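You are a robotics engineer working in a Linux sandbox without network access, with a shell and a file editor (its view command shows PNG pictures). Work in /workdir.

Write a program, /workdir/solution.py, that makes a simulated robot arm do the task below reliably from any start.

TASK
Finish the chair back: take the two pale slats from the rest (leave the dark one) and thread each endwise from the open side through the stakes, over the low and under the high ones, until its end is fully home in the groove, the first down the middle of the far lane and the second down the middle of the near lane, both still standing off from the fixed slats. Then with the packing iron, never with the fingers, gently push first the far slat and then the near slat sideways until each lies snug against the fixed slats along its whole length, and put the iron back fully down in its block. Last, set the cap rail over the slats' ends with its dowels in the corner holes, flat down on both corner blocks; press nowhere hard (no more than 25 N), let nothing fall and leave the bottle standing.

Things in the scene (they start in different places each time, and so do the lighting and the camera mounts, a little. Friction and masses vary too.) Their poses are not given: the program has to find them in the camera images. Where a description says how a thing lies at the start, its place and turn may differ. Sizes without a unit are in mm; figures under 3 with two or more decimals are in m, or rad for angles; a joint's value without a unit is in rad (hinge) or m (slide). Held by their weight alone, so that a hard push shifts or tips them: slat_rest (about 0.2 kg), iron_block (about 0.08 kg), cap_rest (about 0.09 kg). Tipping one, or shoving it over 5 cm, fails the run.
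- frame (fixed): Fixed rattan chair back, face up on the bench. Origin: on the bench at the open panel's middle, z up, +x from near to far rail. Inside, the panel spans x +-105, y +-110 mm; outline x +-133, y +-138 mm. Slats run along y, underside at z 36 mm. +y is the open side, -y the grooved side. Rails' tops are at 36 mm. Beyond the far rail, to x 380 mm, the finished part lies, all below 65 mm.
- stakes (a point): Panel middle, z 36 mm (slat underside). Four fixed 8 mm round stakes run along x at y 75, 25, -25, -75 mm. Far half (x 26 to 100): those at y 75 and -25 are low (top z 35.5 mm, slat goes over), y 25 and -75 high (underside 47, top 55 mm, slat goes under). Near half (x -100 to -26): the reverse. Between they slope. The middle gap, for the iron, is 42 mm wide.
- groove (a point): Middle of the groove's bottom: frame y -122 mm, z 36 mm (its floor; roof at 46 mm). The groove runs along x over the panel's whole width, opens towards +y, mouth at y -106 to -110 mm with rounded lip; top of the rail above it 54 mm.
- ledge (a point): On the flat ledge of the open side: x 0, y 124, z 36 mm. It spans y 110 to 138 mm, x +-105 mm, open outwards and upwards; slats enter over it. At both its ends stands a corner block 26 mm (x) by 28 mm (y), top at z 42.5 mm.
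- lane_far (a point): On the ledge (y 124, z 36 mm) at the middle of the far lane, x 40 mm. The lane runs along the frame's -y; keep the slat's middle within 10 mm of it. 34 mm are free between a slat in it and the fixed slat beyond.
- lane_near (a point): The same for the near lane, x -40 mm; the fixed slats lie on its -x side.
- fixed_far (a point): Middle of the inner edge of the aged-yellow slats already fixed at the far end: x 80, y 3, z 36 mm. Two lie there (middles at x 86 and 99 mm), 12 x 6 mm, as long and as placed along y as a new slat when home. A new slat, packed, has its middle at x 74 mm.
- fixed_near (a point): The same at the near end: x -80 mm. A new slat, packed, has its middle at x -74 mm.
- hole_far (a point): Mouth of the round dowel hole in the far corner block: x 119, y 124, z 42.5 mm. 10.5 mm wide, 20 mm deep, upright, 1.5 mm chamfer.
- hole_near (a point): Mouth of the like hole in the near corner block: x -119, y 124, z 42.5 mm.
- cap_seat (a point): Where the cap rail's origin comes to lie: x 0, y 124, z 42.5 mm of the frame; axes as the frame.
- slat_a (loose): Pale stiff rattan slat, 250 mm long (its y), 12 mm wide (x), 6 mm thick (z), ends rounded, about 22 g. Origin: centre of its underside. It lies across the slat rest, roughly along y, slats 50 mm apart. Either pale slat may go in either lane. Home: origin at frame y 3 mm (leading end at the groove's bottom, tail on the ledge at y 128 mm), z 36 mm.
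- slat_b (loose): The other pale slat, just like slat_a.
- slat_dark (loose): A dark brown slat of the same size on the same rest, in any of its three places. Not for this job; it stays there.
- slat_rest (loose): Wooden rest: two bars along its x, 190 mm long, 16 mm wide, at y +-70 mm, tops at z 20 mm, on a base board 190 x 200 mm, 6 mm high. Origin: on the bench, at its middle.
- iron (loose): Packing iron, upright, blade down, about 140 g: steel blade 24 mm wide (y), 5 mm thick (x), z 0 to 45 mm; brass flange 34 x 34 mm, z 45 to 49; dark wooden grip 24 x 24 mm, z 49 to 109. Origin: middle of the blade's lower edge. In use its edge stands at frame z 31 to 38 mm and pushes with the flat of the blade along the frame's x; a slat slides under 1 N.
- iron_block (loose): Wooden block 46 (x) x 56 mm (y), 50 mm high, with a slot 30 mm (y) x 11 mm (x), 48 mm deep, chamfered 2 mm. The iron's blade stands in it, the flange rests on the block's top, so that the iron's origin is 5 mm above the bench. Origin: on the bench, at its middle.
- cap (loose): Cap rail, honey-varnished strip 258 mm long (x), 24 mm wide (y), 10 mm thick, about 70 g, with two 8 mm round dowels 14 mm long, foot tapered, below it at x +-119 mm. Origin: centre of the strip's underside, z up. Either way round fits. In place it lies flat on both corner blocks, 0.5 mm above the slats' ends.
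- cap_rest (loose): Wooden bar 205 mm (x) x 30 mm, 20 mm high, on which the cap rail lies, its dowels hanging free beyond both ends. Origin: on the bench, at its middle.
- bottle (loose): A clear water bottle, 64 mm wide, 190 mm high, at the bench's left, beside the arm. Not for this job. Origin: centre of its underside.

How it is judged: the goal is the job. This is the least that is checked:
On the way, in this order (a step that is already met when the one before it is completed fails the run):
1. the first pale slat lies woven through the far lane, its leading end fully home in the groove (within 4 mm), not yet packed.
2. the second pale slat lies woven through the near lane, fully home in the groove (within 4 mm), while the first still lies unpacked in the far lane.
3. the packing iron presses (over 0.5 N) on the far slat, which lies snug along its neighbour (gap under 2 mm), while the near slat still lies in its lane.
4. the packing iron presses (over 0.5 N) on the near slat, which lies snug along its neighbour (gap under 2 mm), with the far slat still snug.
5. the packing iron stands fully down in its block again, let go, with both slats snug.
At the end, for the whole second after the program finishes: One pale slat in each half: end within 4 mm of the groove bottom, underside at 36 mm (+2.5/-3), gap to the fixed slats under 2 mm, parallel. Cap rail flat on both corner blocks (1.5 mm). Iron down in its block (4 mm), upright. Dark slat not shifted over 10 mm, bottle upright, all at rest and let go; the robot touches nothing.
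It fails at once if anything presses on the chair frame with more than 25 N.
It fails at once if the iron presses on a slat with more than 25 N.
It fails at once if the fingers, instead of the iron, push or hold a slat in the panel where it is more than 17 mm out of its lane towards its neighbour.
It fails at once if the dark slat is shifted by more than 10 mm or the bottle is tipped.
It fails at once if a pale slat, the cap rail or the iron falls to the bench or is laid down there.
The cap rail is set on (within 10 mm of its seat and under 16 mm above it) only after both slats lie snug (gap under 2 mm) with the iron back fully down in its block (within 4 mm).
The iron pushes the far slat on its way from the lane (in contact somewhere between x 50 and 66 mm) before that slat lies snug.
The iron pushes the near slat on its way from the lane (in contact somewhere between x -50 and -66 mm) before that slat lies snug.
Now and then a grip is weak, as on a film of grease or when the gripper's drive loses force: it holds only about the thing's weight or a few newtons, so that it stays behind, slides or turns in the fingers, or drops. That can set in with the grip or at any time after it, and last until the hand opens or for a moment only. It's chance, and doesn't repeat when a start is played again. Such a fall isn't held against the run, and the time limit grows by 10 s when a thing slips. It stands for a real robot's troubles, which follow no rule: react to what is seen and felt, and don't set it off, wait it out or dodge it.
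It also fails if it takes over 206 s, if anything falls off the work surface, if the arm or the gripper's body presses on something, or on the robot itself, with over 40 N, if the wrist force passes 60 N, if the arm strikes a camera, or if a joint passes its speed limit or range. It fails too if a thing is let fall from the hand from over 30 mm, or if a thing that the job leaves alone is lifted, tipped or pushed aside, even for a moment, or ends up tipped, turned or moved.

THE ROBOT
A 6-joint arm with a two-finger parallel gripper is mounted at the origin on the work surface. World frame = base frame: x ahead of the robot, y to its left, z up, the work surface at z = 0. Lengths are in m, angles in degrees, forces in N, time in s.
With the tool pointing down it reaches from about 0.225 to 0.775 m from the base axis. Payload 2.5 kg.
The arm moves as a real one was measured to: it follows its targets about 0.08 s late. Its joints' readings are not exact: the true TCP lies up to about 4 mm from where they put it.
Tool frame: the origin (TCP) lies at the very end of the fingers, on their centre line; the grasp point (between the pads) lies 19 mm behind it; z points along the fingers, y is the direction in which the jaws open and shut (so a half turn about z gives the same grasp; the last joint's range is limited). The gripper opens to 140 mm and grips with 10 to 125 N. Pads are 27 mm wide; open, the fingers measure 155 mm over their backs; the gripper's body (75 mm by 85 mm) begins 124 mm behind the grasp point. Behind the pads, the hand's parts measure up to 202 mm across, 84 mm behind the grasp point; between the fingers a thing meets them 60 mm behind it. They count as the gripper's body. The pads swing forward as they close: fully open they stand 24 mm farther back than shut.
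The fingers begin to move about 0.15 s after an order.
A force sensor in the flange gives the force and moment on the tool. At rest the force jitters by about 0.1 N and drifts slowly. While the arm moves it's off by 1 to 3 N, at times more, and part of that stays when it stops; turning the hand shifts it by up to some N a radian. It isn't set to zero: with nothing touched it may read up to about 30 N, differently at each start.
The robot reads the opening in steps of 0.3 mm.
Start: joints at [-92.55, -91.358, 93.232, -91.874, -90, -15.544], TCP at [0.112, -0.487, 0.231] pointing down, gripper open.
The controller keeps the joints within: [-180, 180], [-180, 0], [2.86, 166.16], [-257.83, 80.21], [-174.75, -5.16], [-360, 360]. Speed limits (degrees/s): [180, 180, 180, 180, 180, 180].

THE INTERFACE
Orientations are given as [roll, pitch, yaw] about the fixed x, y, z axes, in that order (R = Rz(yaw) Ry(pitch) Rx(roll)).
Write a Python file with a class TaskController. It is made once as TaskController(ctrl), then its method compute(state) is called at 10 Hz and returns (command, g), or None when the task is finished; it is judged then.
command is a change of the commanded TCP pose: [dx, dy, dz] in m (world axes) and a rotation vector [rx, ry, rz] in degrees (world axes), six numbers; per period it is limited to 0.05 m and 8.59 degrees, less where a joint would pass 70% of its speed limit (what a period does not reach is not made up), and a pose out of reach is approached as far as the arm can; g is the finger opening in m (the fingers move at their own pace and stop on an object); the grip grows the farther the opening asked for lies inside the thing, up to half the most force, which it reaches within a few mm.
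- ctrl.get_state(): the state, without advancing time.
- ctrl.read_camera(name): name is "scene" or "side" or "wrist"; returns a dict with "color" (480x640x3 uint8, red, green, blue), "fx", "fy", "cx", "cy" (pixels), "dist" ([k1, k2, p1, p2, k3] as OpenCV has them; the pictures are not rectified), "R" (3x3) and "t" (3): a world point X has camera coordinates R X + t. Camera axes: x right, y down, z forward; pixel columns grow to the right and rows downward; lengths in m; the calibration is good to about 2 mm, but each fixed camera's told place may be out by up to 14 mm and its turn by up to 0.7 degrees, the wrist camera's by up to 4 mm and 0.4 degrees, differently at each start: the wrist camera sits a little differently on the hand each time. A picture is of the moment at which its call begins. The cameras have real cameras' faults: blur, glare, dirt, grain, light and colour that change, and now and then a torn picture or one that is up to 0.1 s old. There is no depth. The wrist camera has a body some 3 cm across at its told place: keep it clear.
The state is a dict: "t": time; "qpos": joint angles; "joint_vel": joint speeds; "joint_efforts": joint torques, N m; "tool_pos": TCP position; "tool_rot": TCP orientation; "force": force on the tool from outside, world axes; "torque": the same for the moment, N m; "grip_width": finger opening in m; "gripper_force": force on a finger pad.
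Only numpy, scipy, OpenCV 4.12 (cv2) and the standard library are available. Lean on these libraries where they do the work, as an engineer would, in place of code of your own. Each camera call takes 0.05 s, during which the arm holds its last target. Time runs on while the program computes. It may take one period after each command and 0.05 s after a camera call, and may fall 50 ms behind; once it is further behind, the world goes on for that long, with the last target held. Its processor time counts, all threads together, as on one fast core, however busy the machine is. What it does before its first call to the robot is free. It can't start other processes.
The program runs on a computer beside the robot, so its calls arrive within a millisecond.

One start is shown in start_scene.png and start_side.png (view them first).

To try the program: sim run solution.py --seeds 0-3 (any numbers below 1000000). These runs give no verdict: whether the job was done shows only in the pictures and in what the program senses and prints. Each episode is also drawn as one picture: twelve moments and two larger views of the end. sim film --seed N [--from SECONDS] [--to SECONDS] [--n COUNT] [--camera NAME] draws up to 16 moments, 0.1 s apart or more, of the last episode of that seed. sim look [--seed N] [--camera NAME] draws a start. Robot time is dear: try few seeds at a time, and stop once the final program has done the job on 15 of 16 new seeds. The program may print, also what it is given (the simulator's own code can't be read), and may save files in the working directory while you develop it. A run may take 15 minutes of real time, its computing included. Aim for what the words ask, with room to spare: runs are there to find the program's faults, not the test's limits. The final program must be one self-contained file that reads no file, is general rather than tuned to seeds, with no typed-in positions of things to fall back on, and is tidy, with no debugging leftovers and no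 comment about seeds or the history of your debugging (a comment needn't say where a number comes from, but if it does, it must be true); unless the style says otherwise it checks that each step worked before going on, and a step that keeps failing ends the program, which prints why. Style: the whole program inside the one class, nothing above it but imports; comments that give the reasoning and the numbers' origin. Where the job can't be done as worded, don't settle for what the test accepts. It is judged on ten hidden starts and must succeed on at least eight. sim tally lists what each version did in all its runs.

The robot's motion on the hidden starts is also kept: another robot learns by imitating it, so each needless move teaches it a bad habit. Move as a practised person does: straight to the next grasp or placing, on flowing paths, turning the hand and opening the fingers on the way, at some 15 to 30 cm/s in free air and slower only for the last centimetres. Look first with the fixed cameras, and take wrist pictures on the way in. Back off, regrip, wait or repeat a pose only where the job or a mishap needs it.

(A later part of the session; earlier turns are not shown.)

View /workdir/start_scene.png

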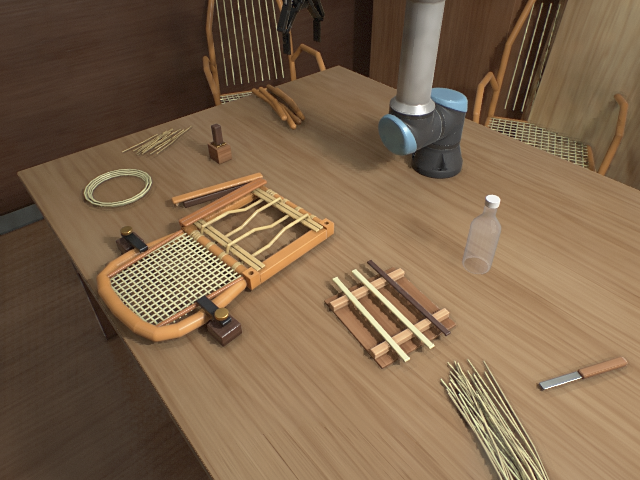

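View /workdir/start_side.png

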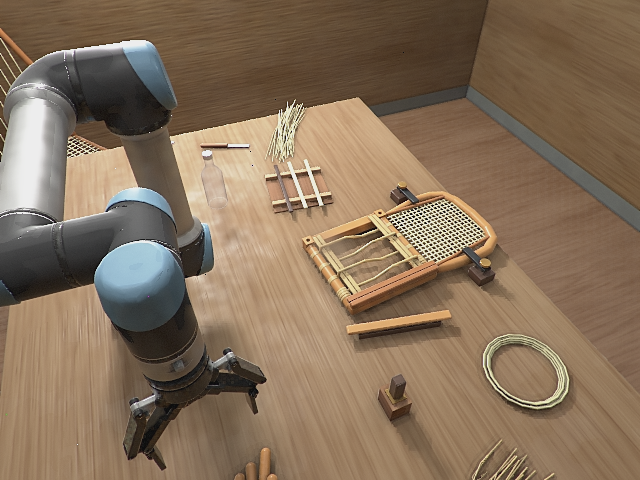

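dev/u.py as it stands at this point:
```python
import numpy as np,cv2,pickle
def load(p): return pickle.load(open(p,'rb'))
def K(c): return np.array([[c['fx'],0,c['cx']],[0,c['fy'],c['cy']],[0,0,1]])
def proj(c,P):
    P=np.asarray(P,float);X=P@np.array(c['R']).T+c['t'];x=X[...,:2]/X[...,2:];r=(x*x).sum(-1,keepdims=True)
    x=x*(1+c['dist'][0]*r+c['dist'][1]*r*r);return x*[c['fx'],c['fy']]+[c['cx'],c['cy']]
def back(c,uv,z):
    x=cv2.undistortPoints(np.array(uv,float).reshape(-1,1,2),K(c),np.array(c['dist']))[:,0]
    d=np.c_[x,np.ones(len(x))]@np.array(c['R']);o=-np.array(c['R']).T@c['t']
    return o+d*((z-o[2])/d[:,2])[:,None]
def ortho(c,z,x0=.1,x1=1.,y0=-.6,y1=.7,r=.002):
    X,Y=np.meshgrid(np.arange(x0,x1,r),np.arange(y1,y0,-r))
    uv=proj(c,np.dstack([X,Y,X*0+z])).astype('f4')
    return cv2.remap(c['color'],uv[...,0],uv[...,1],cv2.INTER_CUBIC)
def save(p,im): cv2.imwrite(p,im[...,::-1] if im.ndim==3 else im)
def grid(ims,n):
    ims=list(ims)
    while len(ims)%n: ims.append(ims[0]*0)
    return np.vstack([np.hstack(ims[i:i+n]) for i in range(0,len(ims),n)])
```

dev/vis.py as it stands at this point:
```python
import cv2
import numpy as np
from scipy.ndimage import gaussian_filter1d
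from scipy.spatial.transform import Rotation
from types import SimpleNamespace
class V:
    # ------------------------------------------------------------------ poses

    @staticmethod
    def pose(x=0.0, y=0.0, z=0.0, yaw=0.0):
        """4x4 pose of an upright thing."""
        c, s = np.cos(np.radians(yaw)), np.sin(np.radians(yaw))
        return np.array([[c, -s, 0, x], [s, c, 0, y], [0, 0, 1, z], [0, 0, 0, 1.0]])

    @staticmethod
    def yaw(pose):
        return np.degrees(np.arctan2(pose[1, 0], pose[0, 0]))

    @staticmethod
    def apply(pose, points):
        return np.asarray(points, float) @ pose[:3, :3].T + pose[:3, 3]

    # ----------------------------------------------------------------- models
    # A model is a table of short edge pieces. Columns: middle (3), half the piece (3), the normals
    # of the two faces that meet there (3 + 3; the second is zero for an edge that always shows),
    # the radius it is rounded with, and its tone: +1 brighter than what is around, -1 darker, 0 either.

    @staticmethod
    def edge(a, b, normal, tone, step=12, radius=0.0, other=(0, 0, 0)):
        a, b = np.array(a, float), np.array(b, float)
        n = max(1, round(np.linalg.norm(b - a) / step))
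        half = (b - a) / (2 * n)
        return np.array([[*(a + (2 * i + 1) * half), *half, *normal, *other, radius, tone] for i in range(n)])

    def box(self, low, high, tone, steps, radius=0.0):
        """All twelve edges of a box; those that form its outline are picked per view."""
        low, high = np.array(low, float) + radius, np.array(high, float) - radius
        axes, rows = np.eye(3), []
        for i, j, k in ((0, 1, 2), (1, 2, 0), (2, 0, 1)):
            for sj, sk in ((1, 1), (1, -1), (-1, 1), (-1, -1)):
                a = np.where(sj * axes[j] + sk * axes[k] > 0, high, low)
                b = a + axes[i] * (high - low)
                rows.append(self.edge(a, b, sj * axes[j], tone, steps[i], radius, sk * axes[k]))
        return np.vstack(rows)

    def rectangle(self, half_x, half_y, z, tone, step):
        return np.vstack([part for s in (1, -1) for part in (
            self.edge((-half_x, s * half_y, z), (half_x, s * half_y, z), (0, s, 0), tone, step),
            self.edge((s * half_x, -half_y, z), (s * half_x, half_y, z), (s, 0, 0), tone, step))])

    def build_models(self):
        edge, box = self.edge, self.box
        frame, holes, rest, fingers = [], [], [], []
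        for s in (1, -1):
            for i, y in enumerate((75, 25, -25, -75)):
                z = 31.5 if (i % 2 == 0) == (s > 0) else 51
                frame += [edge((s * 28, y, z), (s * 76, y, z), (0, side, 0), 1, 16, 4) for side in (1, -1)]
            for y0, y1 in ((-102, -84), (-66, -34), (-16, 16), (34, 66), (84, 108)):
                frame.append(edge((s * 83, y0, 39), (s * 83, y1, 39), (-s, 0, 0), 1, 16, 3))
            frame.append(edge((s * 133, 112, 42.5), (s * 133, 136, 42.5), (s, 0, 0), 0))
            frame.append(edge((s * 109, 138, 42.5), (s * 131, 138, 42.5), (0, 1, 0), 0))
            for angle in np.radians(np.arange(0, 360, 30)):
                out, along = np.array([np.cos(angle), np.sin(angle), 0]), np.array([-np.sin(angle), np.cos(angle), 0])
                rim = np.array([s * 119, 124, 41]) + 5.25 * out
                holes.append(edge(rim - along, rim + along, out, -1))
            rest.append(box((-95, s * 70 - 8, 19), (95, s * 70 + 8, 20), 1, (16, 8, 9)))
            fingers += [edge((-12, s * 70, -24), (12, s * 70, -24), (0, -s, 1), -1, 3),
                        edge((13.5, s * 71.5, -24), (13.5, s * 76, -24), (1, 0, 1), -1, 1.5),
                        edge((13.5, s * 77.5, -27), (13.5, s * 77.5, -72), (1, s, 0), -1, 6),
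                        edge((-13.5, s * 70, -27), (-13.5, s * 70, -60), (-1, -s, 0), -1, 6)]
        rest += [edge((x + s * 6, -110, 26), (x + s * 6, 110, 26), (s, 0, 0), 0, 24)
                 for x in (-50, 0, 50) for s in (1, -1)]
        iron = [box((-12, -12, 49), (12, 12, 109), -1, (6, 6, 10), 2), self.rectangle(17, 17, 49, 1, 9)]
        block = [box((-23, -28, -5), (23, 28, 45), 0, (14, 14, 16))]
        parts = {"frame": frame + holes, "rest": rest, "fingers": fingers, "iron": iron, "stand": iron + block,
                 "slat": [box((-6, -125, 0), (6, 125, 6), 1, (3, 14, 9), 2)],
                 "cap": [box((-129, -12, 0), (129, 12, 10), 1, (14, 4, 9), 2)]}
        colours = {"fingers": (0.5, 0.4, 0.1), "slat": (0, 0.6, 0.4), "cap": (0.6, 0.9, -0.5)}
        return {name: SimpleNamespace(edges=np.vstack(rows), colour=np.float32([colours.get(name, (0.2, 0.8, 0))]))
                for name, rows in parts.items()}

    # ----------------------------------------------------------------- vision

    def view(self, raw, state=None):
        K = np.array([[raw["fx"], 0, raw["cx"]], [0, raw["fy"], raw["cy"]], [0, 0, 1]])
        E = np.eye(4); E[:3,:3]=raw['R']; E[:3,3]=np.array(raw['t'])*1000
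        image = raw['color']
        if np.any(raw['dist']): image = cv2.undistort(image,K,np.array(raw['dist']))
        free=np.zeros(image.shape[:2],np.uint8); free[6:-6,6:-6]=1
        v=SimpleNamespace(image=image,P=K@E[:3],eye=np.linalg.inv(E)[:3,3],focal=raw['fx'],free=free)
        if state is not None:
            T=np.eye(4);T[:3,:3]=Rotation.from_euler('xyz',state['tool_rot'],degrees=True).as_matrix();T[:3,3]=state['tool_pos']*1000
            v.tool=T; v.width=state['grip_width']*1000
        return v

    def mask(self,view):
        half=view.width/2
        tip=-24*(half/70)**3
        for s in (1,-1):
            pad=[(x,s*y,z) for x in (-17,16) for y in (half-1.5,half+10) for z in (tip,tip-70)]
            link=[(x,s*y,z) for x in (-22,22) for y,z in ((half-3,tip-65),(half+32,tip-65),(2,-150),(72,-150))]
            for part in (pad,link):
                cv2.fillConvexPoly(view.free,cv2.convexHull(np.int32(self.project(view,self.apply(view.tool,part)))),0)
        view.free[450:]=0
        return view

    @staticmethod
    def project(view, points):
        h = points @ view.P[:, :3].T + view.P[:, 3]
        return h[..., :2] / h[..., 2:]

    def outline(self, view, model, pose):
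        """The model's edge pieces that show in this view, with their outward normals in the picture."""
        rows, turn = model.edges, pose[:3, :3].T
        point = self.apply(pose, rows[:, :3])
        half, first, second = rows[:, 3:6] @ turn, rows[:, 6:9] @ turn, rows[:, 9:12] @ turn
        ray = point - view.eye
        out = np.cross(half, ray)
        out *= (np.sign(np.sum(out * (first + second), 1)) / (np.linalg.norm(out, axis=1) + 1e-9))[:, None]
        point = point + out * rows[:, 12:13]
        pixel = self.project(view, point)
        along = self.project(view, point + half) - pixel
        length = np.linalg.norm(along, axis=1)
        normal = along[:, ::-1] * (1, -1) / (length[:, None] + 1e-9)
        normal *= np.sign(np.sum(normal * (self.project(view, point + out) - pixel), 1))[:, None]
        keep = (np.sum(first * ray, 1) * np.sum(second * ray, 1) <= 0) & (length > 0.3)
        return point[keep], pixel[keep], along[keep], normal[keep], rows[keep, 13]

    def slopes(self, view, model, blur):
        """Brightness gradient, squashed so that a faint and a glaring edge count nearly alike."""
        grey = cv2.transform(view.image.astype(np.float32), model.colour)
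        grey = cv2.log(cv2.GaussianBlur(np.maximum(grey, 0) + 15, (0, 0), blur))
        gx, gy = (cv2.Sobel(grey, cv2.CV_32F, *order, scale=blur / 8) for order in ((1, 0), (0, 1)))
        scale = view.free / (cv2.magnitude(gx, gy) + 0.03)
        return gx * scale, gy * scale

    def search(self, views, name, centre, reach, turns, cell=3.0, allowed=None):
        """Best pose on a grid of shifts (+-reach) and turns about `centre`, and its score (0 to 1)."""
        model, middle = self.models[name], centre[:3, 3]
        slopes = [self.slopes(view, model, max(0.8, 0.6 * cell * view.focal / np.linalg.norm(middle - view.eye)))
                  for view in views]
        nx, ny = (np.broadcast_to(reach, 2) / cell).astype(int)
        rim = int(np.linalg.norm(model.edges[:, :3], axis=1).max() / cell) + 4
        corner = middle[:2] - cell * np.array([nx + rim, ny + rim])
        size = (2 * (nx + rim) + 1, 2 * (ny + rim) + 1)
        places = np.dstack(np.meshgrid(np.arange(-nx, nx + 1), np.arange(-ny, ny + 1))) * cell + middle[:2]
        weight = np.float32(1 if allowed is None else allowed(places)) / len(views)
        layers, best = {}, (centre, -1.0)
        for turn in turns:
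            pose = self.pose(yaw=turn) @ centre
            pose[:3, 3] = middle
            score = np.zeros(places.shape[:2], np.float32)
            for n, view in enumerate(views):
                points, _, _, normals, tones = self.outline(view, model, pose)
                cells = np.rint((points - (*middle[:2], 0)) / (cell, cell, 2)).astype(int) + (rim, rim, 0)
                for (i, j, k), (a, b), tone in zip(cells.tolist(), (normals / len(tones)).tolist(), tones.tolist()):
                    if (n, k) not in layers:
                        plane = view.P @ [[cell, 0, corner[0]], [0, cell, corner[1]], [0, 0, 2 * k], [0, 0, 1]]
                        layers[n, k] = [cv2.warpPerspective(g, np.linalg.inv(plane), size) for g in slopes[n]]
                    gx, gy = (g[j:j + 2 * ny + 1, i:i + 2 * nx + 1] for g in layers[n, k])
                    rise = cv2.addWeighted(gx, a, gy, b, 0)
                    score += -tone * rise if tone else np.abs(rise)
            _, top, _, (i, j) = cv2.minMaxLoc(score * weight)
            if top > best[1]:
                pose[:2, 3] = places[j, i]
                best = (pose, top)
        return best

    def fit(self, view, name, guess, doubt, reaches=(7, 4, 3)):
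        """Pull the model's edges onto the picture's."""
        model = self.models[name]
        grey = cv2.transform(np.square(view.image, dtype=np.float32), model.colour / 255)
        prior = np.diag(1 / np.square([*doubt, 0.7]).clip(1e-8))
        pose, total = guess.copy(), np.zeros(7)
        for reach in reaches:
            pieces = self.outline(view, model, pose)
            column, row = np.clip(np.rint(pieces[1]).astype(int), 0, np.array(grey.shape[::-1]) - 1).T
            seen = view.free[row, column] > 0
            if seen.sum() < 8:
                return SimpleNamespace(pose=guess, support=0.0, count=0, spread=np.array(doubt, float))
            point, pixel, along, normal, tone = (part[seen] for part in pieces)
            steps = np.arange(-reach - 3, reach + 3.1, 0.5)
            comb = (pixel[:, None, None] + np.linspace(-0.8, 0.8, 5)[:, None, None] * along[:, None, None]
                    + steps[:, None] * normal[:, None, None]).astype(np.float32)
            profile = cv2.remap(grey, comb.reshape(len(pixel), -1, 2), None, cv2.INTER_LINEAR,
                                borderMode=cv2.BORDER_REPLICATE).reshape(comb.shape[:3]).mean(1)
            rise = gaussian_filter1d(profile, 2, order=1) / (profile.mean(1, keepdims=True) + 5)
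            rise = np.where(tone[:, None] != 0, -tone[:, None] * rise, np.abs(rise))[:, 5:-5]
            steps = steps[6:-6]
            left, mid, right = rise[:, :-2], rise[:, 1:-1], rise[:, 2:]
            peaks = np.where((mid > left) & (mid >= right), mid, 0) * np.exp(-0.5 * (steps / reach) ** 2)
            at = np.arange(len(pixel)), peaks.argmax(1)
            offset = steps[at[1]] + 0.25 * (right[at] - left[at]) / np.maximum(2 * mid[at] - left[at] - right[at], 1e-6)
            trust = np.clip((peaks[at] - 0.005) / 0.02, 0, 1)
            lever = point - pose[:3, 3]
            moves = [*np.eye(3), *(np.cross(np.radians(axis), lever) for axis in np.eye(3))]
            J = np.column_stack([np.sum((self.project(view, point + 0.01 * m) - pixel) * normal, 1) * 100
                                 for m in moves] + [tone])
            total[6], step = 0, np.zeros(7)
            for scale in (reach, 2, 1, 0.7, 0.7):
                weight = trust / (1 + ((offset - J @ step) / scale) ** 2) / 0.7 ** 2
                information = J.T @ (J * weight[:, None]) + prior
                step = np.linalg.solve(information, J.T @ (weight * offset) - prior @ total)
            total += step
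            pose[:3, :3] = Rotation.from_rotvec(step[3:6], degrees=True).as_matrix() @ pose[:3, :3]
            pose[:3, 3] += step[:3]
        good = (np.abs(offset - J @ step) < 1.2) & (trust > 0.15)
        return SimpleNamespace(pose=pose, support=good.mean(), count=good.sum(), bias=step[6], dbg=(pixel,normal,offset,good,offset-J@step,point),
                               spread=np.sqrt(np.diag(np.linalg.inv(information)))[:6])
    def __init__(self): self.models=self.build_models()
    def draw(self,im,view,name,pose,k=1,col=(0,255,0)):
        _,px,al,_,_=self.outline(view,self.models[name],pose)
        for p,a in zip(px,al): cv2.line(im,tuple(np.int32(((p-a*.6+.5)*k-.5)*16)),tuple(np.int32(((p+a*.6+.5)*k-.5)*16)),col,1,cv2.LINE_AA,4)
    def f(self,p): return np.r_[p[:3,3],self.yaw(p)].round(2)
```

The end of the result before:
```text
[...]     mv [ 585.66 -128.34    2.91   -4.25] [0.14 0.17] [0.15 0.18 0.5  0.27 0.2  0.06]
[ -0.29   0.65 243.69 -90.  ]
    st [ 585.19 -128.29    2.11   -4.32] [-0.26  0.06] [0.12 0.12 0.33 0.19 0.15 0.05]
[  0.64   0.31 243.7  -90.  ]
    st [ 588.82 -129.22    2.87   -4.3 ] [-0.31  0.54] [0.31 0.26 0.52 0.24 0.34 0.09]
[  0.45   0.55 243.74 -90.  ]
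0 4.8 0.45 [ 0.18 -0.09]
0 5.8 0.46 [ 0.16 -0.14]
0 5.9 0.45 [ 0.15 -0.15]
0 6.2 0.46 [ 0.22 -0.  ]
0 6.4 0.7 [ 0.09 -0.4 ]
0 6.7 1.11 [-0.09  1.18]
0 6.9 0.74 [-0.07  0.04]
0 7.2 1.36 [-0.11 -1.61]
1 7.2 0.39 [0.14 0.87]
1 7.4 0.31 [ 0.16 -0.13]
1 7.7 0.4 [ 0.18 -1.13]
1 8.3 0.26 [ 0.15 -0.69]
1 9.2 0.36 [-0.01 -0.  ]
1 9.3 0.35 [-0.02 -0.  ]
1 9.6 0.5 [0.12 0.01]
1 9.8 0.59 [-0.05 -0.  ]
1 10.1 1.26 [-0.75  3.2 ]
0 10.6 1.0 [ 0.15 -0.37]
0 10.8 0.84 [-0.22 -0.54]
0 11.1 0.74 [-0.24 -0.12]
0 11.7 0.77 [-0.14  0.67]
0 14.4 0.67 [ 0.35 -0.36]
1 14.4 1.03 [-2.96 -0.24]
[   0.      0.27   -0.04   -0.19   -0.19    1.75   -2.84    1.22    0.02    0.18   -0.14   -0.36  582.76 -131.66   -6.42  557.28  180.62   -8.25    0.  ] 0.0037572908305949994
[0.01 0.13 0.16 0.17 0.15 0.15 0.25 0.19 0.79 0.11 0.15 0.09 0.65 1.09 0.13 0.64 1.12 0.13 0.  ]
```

```bash
cd /workdir/dev; python3 - <<'E'
s=open('vis.py').read()
poses=s[s.index('    # ------------------------------------------------------------------ poses'):s.index('    def view(')]
core=s[s.index('    @staticmethod\n    def project'):s.index('    def __init__')]
core=core.replace("prior = np.diag(1 / np.square([*doubt, 0.7]).clip(1e-8))","prior = np.linalg.inv(block_diag(doubt, 0.5) + 1e-8 * np.eye(7))").replace("spread=np.array(doubt, float))","shift=np.zeros(6), doubt=doubt)").replace("spread=np.sqrt(np.diag(np.linalg.inv(information)))[:6])","shift=total[:6], doubt=np.linalg.inv(information)[:6, :6])").replace(" bias=step[6], dbg=(pixel,normal,offset,good,offset-J@step,point),","")
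poses=poses.replace('''            fingers += [edge((-12, s * 70, -24), (12, s * 70, -24), (0, -s, 1), -1, 3),
                        edge((13.5, s * 71.5, -24), (13.5, s * 76, -24), (1, 0, 1), -1, 1.5),
                        edge((13.5, s * 77.5, -27), (13.5, s * 77.5, -72), (1, s, 0), -1, 6),
                        edge((-13.5, s * 70, -27), (-13.5, s * 70, -60), (-1, -s, 0), -1, 6)]''','''            fingers += [edge((s * 70, -12, 23.5), (s * 70, 12, 23.5), (-s, 0, -1), -1, 3),
                        edge((s * 71.5, -13.5, 23.5), (s * 76, -13.5, 23.5), (0, -1, -1), -1, 1.5),
                        edge((s * 77.5, -13.5, 27), (s * 77.5, -13.5, 72), (s, -1, 0), -1, 6),
                        edge((s * 70, 13.5, 27), (s * 70, 13.5, 60), (-s, 1, 0), -1, 6)]''')
poses=poses.replace("frame, holes, rest, fingers = [], [], [], []","frame, fixed, rest, fingers = [], [], [], []").replace("holes.append","frame.append").replace("frame.append(edge((s * 83","fixed.append(edge((s * 83").replace('"frame": frame + holes','"frame": frame + fixed, "packed frame": frame').replace('"stand": iron + block','"stand": iron[:1] + block').replace("(14, 14, 16)","(20, 20, 20)").replace('colours = {','colours = {"stand": (0.7, 0.3, 0), ')
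head='''from collections import deque
from types import SimpleNamespace

import cv2
import numpy as np
from scipy.linalg import block_diag
from scipy.ndimage import gaussian_filter1d
from scipy.spatial.transform import Rotation


class TaskController:
    DT = 0.1
    FAST = 280
    TURN = 70
    SMOOTH = np.array([1, 2, 3, 2, 1]) / 9
    FLIP = np.array([[0, -1, 0], [-1, 0, 0], [0, 0, -1.0]])
    LINKS = ((162.5, 0, 90), (0, -425, 0), (0, -392.2, 0), (133.3, 0, 90), (99.7, 0, -90), (99.6, 0, 0))
    THINGS = ("frame", "far slat", "near slat", "iron", "cap")

    class Failure(Exception):
        pass

    def __init__(self, ctrl):
        cv2.setNumThreads(1)
        self.models = self.build_models()
        self.models["far slat"] = self.models["near slat"] = self.models["slat"]
        self.ctrl = ctrl
        self.offsets, self.mount, self.things = np.zeros(6), np.eye(4), {}
        self.doubt = self.spread(0.15, 0.3, 0.3, 0.5, 0.5, 1.5, 2.5, 2.5, 2.5, 0.2, 0.2, 0.25, *[0] * 30)
        self.opening, self.watching, self.last_picture = 140, (), 0
        self.job = self.run()

    def log(self, *a):
        pass

    def compute(self, state):
        self.sense(state)
        try:
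            next(self.job)
        except StopIteration:
            return None
        except self.Failure as why:
            print(f"Stopped at {state['t']:.1f} s: {why}")
            return None
        self.trail.append(self.vector(self.matrix(self.lead) @ np.linalg.inv(self.hand) @ self.told))
        before, self.sent = self.sent, self.matrix(self.SMOOTH @ np.array(self.trail))
        turn = Rotation.from_matrix(self.sent[:3, :3] @ before[:3, :3].T).as_rotvec(degrees=True)
        return [*(self.sent - before)[:3, 3] / 1000, *turn], self.opening / 1000

    def sense(self, state):
        self.time, self.joints = state["t"], np.array(state["qpos"])
        self.speeds = np.array(state["joint_vel"])
        self.force, self.torque = np.array(state["force"]), np.array(state["torque"])
        self.width, self.squeeze = 1000 * state["grip_width"], state["gripper_force"]
        self.told = self.matrix([*1000 * np.array(state["tool_pos"]), *state["tool_rot"]])
        self.told[:3, :3] = self.told[:3, :3] @ self.FLIP

    def chain(self, joints):
        links = [self.pose(yaw=180)]
        for angle, (rise, length, twist) in zip(joints, self.LINKS):
            links.append(links[-1] @ self.pose(z=rise, yaw=angle) @ self.matrix([length, 0, 0, twist, 0, 0]))
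        return links

    def true_hand(self, joints, told):
        return self.chain(joints + self.offsets)[-1] @ np.linalg.inv(self.chain(joints)[-1]) @ told

    @property
    def hand(self):
        return self.true_hand(self.joints, self.told)

    @staticmethod
    def matrix(vector):
        pose = np.eye(4)
        pose[:3, 3], pose[:3, :3] = vector[:3], Rotation.from_euler("xyz", vector[3:], degrees=True).as_matrix()
        return pose

    @staticmethod
    def vector(pose):
        return np.array([*pose[:3, 3], *Rotation.from_matrix(pose[:3, :3]).as_euler("xyz", degrees=True)])

    @staticmethod
    def nudged(pose, shift):
        moved = pose.copy()
        moved[:3, 3] += shift[:3]
        moved[:3, :3] = Rotation.from_rotvec(shift[3:6], degrees=True).as_matrix() @ pose[:3, :3]
        return moved

    @staticmethod
    def spread(*sigmas):
        return np.diag(np.square(sigmas, dtype=float))

'''
open('head.py','w').write(head+poses+core)
E
cat > tail.py <<'E'
    def picture(self, camera):
        raw = self.ctrl.read_camera(camera)
        lens = np.array([[raw["fx"], 0, raw["cx"]], [0, raw["fy"], raw["cy"]], [0, 0, 1]])
        place = np.linalg.inv(np.vstack([np.column_stack([raw["R"], 1000 * np.array(raw["t"])]), [0, 0, 0, 1]]))
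        if camera == "wrist":
            place = self.hand @ self.mount @ np.linalg.inv(self.told) @ place
            self.last_picture = self.time
        image = cv2.undistort(raw["color"], lens, np.array(raw["dist"], float))
        free = np.zeros(image.shape[:2], np.uint8)
        free[6:-6, 6:-6] = 1
        return SimpleNamespace(image=image, P=lens @ np.linalg.inv(place)[:3], eye=place[:3, 3], focal=raw["fx"], free=free)

    def wrist_picture(self):
        view, half, hand = self.picture("wrist"), self.width / 2, self.hand
        tip = 24 * (half / 70) ** 2.5
        for s in (1, -1):
            pad = [(s * x, y, z) for x in (half - 1.5, half + 10) for y in (-15, 16) for z in (tip, tip + 70)]
            link = [(s * x, y, z) for y in (-18, 18)
                    for x, z in ((half + 5, tip + 66), (half + 33, tip + 70), (6, 165), (66, 165))]
            for part in (pad, link):
                cv2.fillConvexPoly(view.free, cv2.convexHull(np.int32(self.project(view, self.apply(hand, part)))), 0)
        view.free[445:] = 0
        return view

    def slot(self, name):
        start = 12 + 6 * self.THINGS.index(name)
        return slice(start, start + 6)

    def believe(self, name, pose, doubt):
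        slot = self.slot(name)
        self.things[name] = pose
        self.doubt[slot, :] = self.doubt[:, slot] = 0
        self.doubt[slot, slot] = doubt

    def sensitivity(self, point):
        def turning(axis, origin):
            return [*np.cross(np.radians(axis), point - origin), *axis]
        hand = self.hand
        return np.array([turning(link[:3, 2], link[:3, 3]) for link in self.chain(self.joints)[:6]]
                        + [[*axis, 0, 0, 0] for axis in hand[:3, :3].T]
                        + [turning(axis, hand[:3, 3]) for axis in hand[:3, :3].T]).T

    def absorb(self, H, expected, shift, left):
        gain = self.doubt @ H.T @ np.linalg.inv(expected)
        change = gain @ shift
        self.doubt -= gain @ (expected - left) @ gain.T
        self.offsets += change[:6]
        self.mount = self.nudged(self.mount, change[6:12])
        for name, pose in self.things.items():
            self.things[name] = self.nudged(pose, change[self.slot(name)])

    def observe(self, view, name):
        guess = self.things[name]
        H = np.zeros((6, len(self.doubt)))
        H[:, :12], H[:, self.slot(name)] = -self.sensitivity(guess[:3, 3]), np.eye(6)
        late = H[:, :6] @ self.speeds * 0.025
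        expected = H @ self.doubt @ H.T + np.outer(late, late) + self.spread(0.3, 0.3, 0.6, 0.4, 0.4, 0.08)
        start = guess
        wide = np.sqrt(max(expected[0, 0], expected[1, 1]))
        if wide > 2:
            turn = np.sqrt(expected[5, 5])
            start, score = self.search([view], name, guess, min(3 * wide, 45 if name == "iron" else 22), np.linspace(-2.4, 2.4, 9) * turn if turn > 0.5 else [0], 2.0)
        found = self.fit(view, name, guess, expected, start=start)
        surprise = found.shift @ np.linalg.solve(expected, found.shift)
        good = found.support > 0.55 and found.count >= 18 and surprise < 30
        if good:
            self.absorb(H, expected, found.shift, found.doubt)
        self.log("obs", view, name, found, surprise, good)
        return good

    def survey(self):
        views = [self.picture(camera) for camera in ("scene", "side")]
        frames = []
        for view in views:
            rough, score = self.search([view], "frame", self.pose(500), (275, 560), range(-24, 25, 3))
            frames.append(self.fit(view, "frame", rough, self.spread(5, 5, 0, 0, 0, 3), (3, 2)).pose)
        frame = self.matrix(np.mean([self.vector(pose) for pose in frames], 0))
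        for view, seen in zip(views, frames):
            view.P = view.P @ seen @ np.linalg.inv(frame)
        self.believe("frame", frame, self.spread(10, 10, 0.5, 0.05, 0.05, 0.5))
        taken = [(frame, (-160, -160), (400, 160))]

        def vacant(places):
            inside = [np.all((low < (places - p[:2, 3]) @ p[:2, :2]) & ((places - p[:2, 3]) @ p[:2, :2] < high), -1) for p, low, high in taken]
            return ~np.any(inside, 0)
        rest, s1 = self.search(views, "rest", frame @ self.pose(y=380), (260, 220), range(-39, 40, 3), allowed=vacant)
        cap, s2 = self.search(views, "cap", frame @ self.pose(y=-380, z=20), (260, 220), range(-44, 45, 2), allowed=vacant)
        taken.append((cap, (-140, -45), (140, 45)))
        iron, s3 = self.search(views, "stand", frame @ self.pose(y=-380, z=5), (260, 220), range(-40, 41, 10), allowed=vacant)
        slats = [self.search(views[:1], "slat", rest @ self.pose(x, 0, 20), 20, range(-6, 7), 2.0) for x in (50, 0, -50)]
        self.log("survey", s1, s2, s3, [s[1] for s in slats])
        slats.pop(int(np.argmin([score for _, score in slats])))
        for name, (pose, _) in zip(("far slat", "near slat"), slats):
            self.believe(name, pose, self.spread(10, 10, 0.5, 0.05, 0.05, 1.5))
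        self.believe("cap", cap, self.spread(10, 10, 0.5, 0.05, 0.05, 2))
        self.believe("iron", iron, self.spread(15, 15, 0.5, 0.05, 0.05, 12))
        view = self.picture("wrist")
        H = np.zeros((6, len(self.doubt)))
        H[:, 6:12] = -self.sensitivity(self.hand[:3, 3])[:, 6:]
        expected = H @ self.doubt @ H.T + self.spread(0.2, 0.3, 0.5, 0.3, 0.3, 0.08)
        found = self.fit(view, "fingers", self.hand, expected, (14, 6, 3, 3))
        self.absorb(H, expected, found.shift, found.doubt)
        self.log("obs", view, "fingers", found, 0, True)

    # ----------------------------------------------------------------- motion

    def tick(self):
        if self.watching and self.time - self.last_picture > 0.33:
            view = self.wrist_picture()
            for name in self.watching:
                self.observe(view, name)
        yield

    def wait(self, ticks):
        for _ in range(ticks):
            yield from self.tick()

    def move(self, goal, speed=FAST, until=None):
        while True:
            if until and until():
                self.halt()
                return True
            gap = self.vector(goal()) - self.lead
            ticks = round(max(np.linalg.norm(gap[:3]) / speed, np.linalg.norm(gap[3:]) / self.TURN) / self.DT)
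            self.lead = self.lead + gap / max(ticks, 1)
            yield from self.tick()
            if ticks <= 1:
                return False

    def halt(self):
        self.trail = deque([self.vector(self.told)] * len(self.SMOOTH), len(self.SMOOTH))
        self.lead = self.vector(self.hand)

    def at(self, name, x=0.0, y=0.0, z=0.0, yaw=0.0):
        return lambda: self.things[name] @ self.pose(x, y, z, yaw)

    def pressing(self, direction, limit):
        zero, axis = self.force.copy(), self.things["frame"][:3, :3] @ direction
        return lambda: (zero - self.force) @ axis > limit

    # -------------------------------------------------------------------- job

    def weave(self, name, x):
        at, move = self.at, self.move
        self.log("phase", "fetch " + name)
        self.opening = 44
        self.watching = ("frame", name)
        yield from move(at(name, 0, 20, 100))
        self.watching = (name,)
        yield from move(at(name, 0, 100, 35), 200)
        yield from move(at(name, 0, 100, 12), 80)
        self.opening = 30
        yield from move(at(name, 0, 100, 0.5), 40)
        self.watching = ()
        yield from self.wait(3)
        self.log("phase", "grip")
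        self.opening = 9
        yield from self.wait(6)
        self.log("phase", "lift")
        yield from move(at(name, 0, 100, 32), 120)
        yield from move(at("frame", x, 358, 50))
        yield from move(at("frame", x, 345, 41), 40)
        yield from self.wait(6)
        self.log("phase", "touch")
        zero = self.torque.copy()
        yield from move(at("frame", x, 345, 32), 4, lambda: abs(self.torque[0] - zero[0]) > 0.15)
        yield from self.wait(3)
        yield from move(at("frame", x, 345, 38.7), 20)
        yield from self.wait(6)
        self.log("phase", "thread")
        self.watching = ("frame",)
        if (yield from move(at("frame", x, 109, 38.7), 80, self.pressing((0, -1, 0), 6))):
            raise self.Failure("jam")
        self.watching = ()
        yield from move(at("frame", x, 106, 38.7), 8)
        self.log("phase", "home")
        yield from move(at("frame", x, 98, 38.7), 6, self.pressing((0, -1, 0), 2.5))
        yield from self.wait(3)
        self.lead[:3] += self.things["frame"][:3, 1] * 0.5
        yield from self.wait(5)
        self.log("phase", "lower")
        here = self.matrix(self.lead)
        yield from move(lambda: self.pose(z=-6) @ here, 4, self.pressing((0, 0, -1), 2.5))
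        yield from self.wait(3)
        self.opening = 30
        yield from self.wait(4)
        self.log("phase", "leave")
        yield from move(at("frame", x, 106, 75), 150)

    def pack(self):
        at, move = self.at, self.move
        self.log("phase", "fetch iron")
        self.opening = 60
        yield from move(at("frame", -40, 0, 150))
        self.watching = ("iron",)
        yield from move(at("iron", 0, 0, 145))
        yield from move(at("iron", 0, 0, 110), 100)
        yield from move(at("iron", 0, 0, 70), 100)
        self.watching = ()
        yield from self.wait(3)
        self.log("phase", "grip")
        self.opening = 18
        yield from self.wait(7)
        self.log("phase", "lift")
        yield from move(at("iron", 0, 0, 155), 150)
        yield from move(at("frame", 15, 0, 155))
        yield from move(at("frame", 15, 0, 104), 120)
        for s in (1, -1):
            self.log("phase", "push")
            yield from move(at("frame", s * 28, 0, 104), 80)
            yield from move(at("frame", s * 60, 0, 104), 40)
            yield from move(at("frame", s * 63, 0, 104), 8)
            yield from move(at("frame", s * 70, 0, 104), 5, self.pressing((s, 0, 0), 3))
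            yield from self.wait(3)
        self.log("phase", "return")
        yield from move(at("frame", -55, 0, 106), 60)
        yield from move(at("frame", -55, 0, 160), 150)
        yield from move(at("iron", 0, 0, 150))
        yield from move(at("iron", 0, 0, 120), 80)
        self.log("phase", "insert")
        yield from move(at("iron", 0, 0, 76), 60, self.pressing((0, 0, -1), 6))
        yield from move(at("iron", 0, 0, 72), 10)
        yield from move(at("iron", 0, 0, 65), 6, self.pressing((0, 0, -1), 2.5))
        self.opening = 50
        yield from self.wait(4)
        self.log("phase", "leave")
        yield from move(at("iron", 0, 0, 140), 200)

    def cap(self):
        at, move = self.at, self.move
        self.log("phase", "fetch cap")
        self.models["frame"] = self.models["packed frame"]
        turn = 90 if self.lead[5] > self.yaw(self.things["cap"]) else -90
        self.watching = ("cap",)
        yield from move(at("cap", 0, 0, 120, turn))
        self.opening = 40
        yield from move(at("cap", 0, 0, 20, turn), 150)
        yield from move(at("cap", 0, 0, 2.5, turn), 50)
        self.watching = ()
        yield from self.wait(3)
        self.log("phase", "grip")
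        self.opening = 20
        yield from self.wait(6)
        self.log("phase", "lift")
        yield from move(at("cap", 0, 0, 135, turn), 200)
        self.watching = ("frame",)
        yield from move(at("frame", 0, -60, 150, turn))
        yield from move(at("frame", 0, 124, 85, turn))
        yield from move(at("frame", 0, 124, 63, turn), 50)
        self.watching = ()
        self.log("phase", "seat")
        yield from move(at("frame", 0, 124, 60, turn), 10)
        yield from move(at("frame", 0, 124, 41, turn), 8, self.pressing((0, 0, -1), 4))
        yield from self.wait(3)
        self.opening = 40
        yield from self.wait(4)
        self.log("phase", "leave")
        yield from move(at("frame", 0, 124, 120, turn), 150)
        yield from self.wait(5)

    def run(self):
        self.sent = self.told
        self.survey()
        self.halt()
        self.opening = 44
        yield from self.move(self.at("frame", -150, -150, 190))
        self.watching = ("frame",)
        yield from self.move(self.at("frame", -40, 20, 160))
        yield from self.weave("far slat", 40)
        yield from self.weave("near slat", -40)
        yield from self.pack()
        yield from self.cap()
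E
python3 - <<'E'
s=open('head.py').read()
s=s.replace("reaches=(7, 4, 3)):","reaches=(7, 4, 3), start=None):").replace("        pose, total = guess.copy(), np.zeros(7)\n","""        pose = (guess if start is None else start).copy()
        total = np.array([*(pose - guess)[:3, 3], 0, 0, self.yaw(pose @ np.linalg.inv(guess)), 0])
""")
open('head.py','w').write(s)
E
cat > wrap.py <<'E'

import pickle as _pk
_Base=TaskController
class TaskController(_Base):
    def __init__(s,c):
        s.L=[];s.T=[];s.I=[];s.key=None;s.ph='';np.set_printoptions(precision=2,suppress=True,linewidth=200);super().__init__(c)
    def picture(s,cam):
        v=super().picture(cam)
        if s.key is None: s.key=int(abs(v.eye[0])*1e4)%1000000; print('KEY',s.key)
        return v
    def log(s,k,*a):
        if k=='obs':
            view,name,f,sur,good=a
            s.T.append(f"{s.time:6.2f} obs {name} {'ok ' if good else 'BAD'} sup {f.support:.2f} n {f.count} sur {sur:.1f} shift {f.shift} pose {s.vector(f.pose)[[0,1,2,5]]}")
            im=view.image.copy(); im[view.free==0]=im[view.free==0]*.7
            _,px,al,_,_=s.outline(view,s.models[name],f.pose)
            for p,d in zip(px,al): cv2.line(im,tuple(np.int32((p-d*.5)*16)),tuple(np.int32((p+d*.5)*16)),(0,255,0) if good else (0,0,255),1,cv2.LINE_AA,4)
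            cv2.putText(im,f'{s.time:.1f} {name}',(10,30),0,1,(0,0,255),2); s.I.append((s.time,name,im,view,f.pose,s.hand))
        else:
            if k=='phase': s.ph=a[0]
            s.T.append(f"{s.time:6.2f} {k} "+' '.join(str(np.round(x,2)) if not isinstance(x,str) else x for x in a))
    def compute(s,st):
        try: r=super().compute(st)
        except Exception:
            import traceback;print(traceback.format_exc());r=None
        F=s.things.get('frame',np.eye(4));R=F[:3,:3]
        s.T.append(f"{s.time:6.2f}   . {s.ph:8s} {s.vector(np.linalg.inv(F)@s.hand)} F {s.force@R} M {s.torque@R} w {s.width:.1f} g {s.squeeze:.1f} lag {(s.sent-s.told)[:3,3]@R}")
        with open(f'/workdir/data/k{s.key}.txt','a') as f: f.write('\n'.join(s.T)+'\n'); s.T=[]
        with open(f'/workdir/data/k{s.key}.pkl','ab') as f:
            for i in s.I: _pk.dump(i,f)
            s.I=[]
        if r is None: print('offsets',s.offsets,'mount',s.vector(s.mount))
        return r
E
cat > go.sh <<'E'
#!/bin/bash
# usage: go.sh seeds [extra.py]
cd /workdir; rm -f data/k*; cat solution.py dev/wrap.py $2 > dev/logged.py
sim run dev/logged.py --seeds $1 | tee out.txt
python3 - <<'P'
import re,os
for s,k in re.findall(r'seed (\d+):.*?KEY (\d+)',open('out.txt').read(),re.S):
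    for e in('txt','pkl'): os.rename(f'data/k{k}.{e}',f'data/r{s}.{e}')
P
E
cat > show.py <<'E'
import sys; sys.path.insert(0,'/workdir/dev')
from u import *
def items(s):
    f=open(f'/workdir/data/r{s}.pkl','rb')
    while 1:
        try: yield pickle.load(f)
        except EOFError: return
if __name__=='__main__':
    a=sys.argv; I=[i for i in items(a[1]) if float(a[2])<=i[0]<=float(a[3]) and (len(a)<5 or a[4] in i[1])]
    I=[I[k] for k in np.unique(np.linspace(0,len(I)-1,12).round().astype(int))]
    save('/workdir/pics/a.png',grid([cv2.resize(i[2],(480,360),interpolation=cv2.INTER_AREA) for i in I],4))
E
chmod +x go.sh; cat head.py tail.py > ../solution.py; time ./go.sh 1; grep -v '  \. ' ../data/r1.txt; df -h /workdir
```

```text
seed 1: stopped at 19.72 s: the program stopped with an error, or used up its computing time (19.72 s, 0.38 s of it while the program computed)
  peaks (forces smoothed over 0.04 s; joint_speed as a share of its limit): {'wrist_N': 4.51, 'joint_speed': 0.27}
  printed:
    Traceback (most recent call last):
      File "/workdir/dev/logged.py", line 574, in compute
        for i in s.I: _pk.dump(i,f)
                      ~~~~~~~~^^^^^
    OSError: [Errno 27] File too large
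    KEY 731358
seed 1 drawn, picture: /workdir/pics/film_28_1.png
1 run
  0.00 survey 0.62 0.6 0.49 [0.83 0.24 0.83]
  0.00 obs fingers ok  sup 0.98 n 49 sur 0.0 shift [ 1.56  2.05 -0.7  -0.06 -0.1   0.17] pose [ 114.   -485.15  230.5    13.17]
  1.93 obs frame BAD sup 0.00 n 0 sur 0.0 shift [0. 0. 0. 0. 0. 0.] pose [ 560.89 -102.15   -0.      5.5 ]
  2.27 obs frame BAD sup 0.94 n 16 sur 2.9 shift [-12.92   5.53   3.49   0.08  -0.19   1.78] pose [547.97 -96.62   3.49   7.28]
  2.62 obs frame ok  sup 1.00 n 41 sur 3.7 shift [-10.2    3.59   2.81  -0.72  -0.51   1.67] pose [550.69 -98.56   2.81   7.17]
  2.77 phase fetch far slat
  2.98 obs frame ok  sup 0.82 n 40 sur 2.8 shift [ 0.03 -0.51 -1.09 -0.39 -0.35  0.04] pose [551.   -97.77  -1.08   5.65]
  2.98 obs far slat BAD sup 0.00 n 0 sur 0.0 shift [0. 0. 0. 0. 0. 0.] pose [617.27 313.28  20.   -11.5 ]
  3.33 obs frame ok  sup 0.64 n 52 sur 2.4 shift [-0.68 -0.41 -0.31  0.29 -0.29  0.18] pose [549.68 -97.25  -0.35   5.7 ]
  3.33 obs far slat BAD sup 0.00 n 0 sur 0.0 shift [0. 0. 0. 0. 0. 0.] pose [617.27 313.28  20.   -11.5 ]
  3.67 obs frame ok  sup 0.58 n 39 sur 2.8 shift [-0.35 -2.05  0.61 -0.39  0.6  -0.01] pose [549.06 -99.44   0.56   5.64]
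  3.67 obs far slat BAD sup 0.00 n 0 sur 0.0 shift [0. 0. 0. 0. 0. 0.] pose [617.27 313.28  20.   -11.5 ]
  4.03 obs frame ok  sup 0.76 n 31 sur 3.9 shift [ 0.42 -1.01 -0.66 -0.21 -0.55 -0.05] pose [551.33 -98.93  -0.67   5.62]
  4.03 obs far slat BAD sup 1.00 n 14 sur 1.1 shift [-8.88  6.12 -0.03  0.01  0.04  0.16] pose [608.39 319.4   19.97 -11.33]
  4.38 obs frame BAD sup 0.09 n 1 sur 8.8 shift [ 1.04 22.34 -2.2   0.06 -0.03 -0.8 ] pose [550.5  -76.08  -2.23   4.73]
  4.38 obs far slat ok  sup 1.00 n 21 sur 2.5 shift [-5.27 17.71 -0.41  0.02  0.01 -0.38] pose [612.   330.99  19.59 -11.88]
  4.72 obs far slat ok  sup 0.97 n 31 sur 1.3 shift [-1.78 -7.88  1.04 -0.    0.01  0.12] pose [609.09 317.46  21.04 -11.62]
  5.08 obs far slat ok  sup 1.00 n 36 sur 2.8 shift [-1.2  -7.77  2.45 -0.03  0.04  0.05] pose [609.13 314.78  22.46 -11.72]
  5.42 obs far slat ok  sup 0.97 n 29 sur 1.6 shift [ 0.09 -3.17  2.08  0.05  0.11 -0.02] pose [609.95 315.63  22.03 -11.76]
  5.78 obs far slat ok  sup 0.96 n 27 sur 3.0 shift [ 0.34 -1.86 -0.54 -0.14  0.19  0.08] pose [610.94 315.66  19.39 -11.76]
  6.22 phase grip
  6.83 phase lift
  8.72 phase touch
 12.12 phase thread
 12.12 obs frame BAD sup 0.00 n 0 sur 0.0 shift [0. 0. 0. 0. 0. 0.] pose [ 551.05 -102.02    0.07    5.28]
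 12.47 obs frame BAD sup 0.00 n 0 sur 0.0 shift [0. 0. 0. 0. 0. 0.] pose [ 551.05 -102.02    0.07    5.28]
 12.82 obs frame BAD sup 0.00 n 0 sur 0.0 shift [0. 0. 0. 0. 0. 0.] pose [ 551.05 -102.02    0.07    5.28]
 13.18 obs frame BAD sup 0.00 n 0 sur 0.0 shift [0. 0. 0. 0. 0. 0.] pose [ 551.05 -102.02    0.07    5.28]
 13.53 obs frame BAD sup 0.00 n 0 sur 0.0 shift [0. 0. 0. 0. 0. 0.] pose [ 551.05 -102.02    0.07    5.28]
 13.88 obs frame ok  sup 0.90 n 27 sur 1.3 shift [-0.29 -2.02  0.23  0.04  0.03  0.06] pose [ 550.76 -104.04    0.29    5.34]
 14.22 obs frame ok  sup 0.83 n 30 sur 0.5 shift [ 0.16 -0.53  0.12  0.05  0.25  0.01] pose [ 550.8  -103.48    0.25    5.3 ]
 14.57 obs frame ok  sup 0.77 n 37 sur 0.7 shift [ 0.14 -0.34  0.48 -0.06  0.13 -0.03] pose [ 551.08 -103.32    0.62    5.28]
 14.93 obs frame ok  sup 0.79 n 41 sur 2.8 shift [ 0.28  0.    0.08  0.16  0.62 -0.01] pose [ 551.65 -102.83    0.23    5.33]
 15.28 obs frame ok  sup 0.81 n 51 sur 2.0 shift [ 0.16  0.14  0.18  0.22  0.5  -0.02] pose [ 552.28 -102.68    0.36    5.37]
 16.02 phase home
 17.43 phase lower
 19.02 phase leave
 19.32 phase fetch near slat
 19.32 obs frame ok  sup 0.89 n 58 sur 3.9 shift [ 0.5   0.95 -0.01  0.44 -0.02 -0.03] pose [ 553.15 -101.87    0.21    5.38]
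 19.32 obs near slat BAD sup 0.00 n 0 sur 0.0 shift [0. 0. 0. 0. 0. 0.] pose [521.64 326.92  20.   -10.5 ]
 19.68 obs frame ok  sup 0.72 n 51 sur 2.3 shift [-0.18  0.5   0.04 -0.16  0.59 -0.04] pose [ 553.84 -101.99    0.28    5.45]
 19.68 obs near slat BAD sup 0.00 n 0 sur 0.0 shift [0. 0. 0. 0. 0. 0.] pose [521.64 326.92  20.   -10.5 ]
Filesystem      Size  Used Avail Use% Mounted on
/dev/vda        252G  2.4G   79G   3% /

real	0m25.891s
user	0m0.044s
sys	0m0.020s
```

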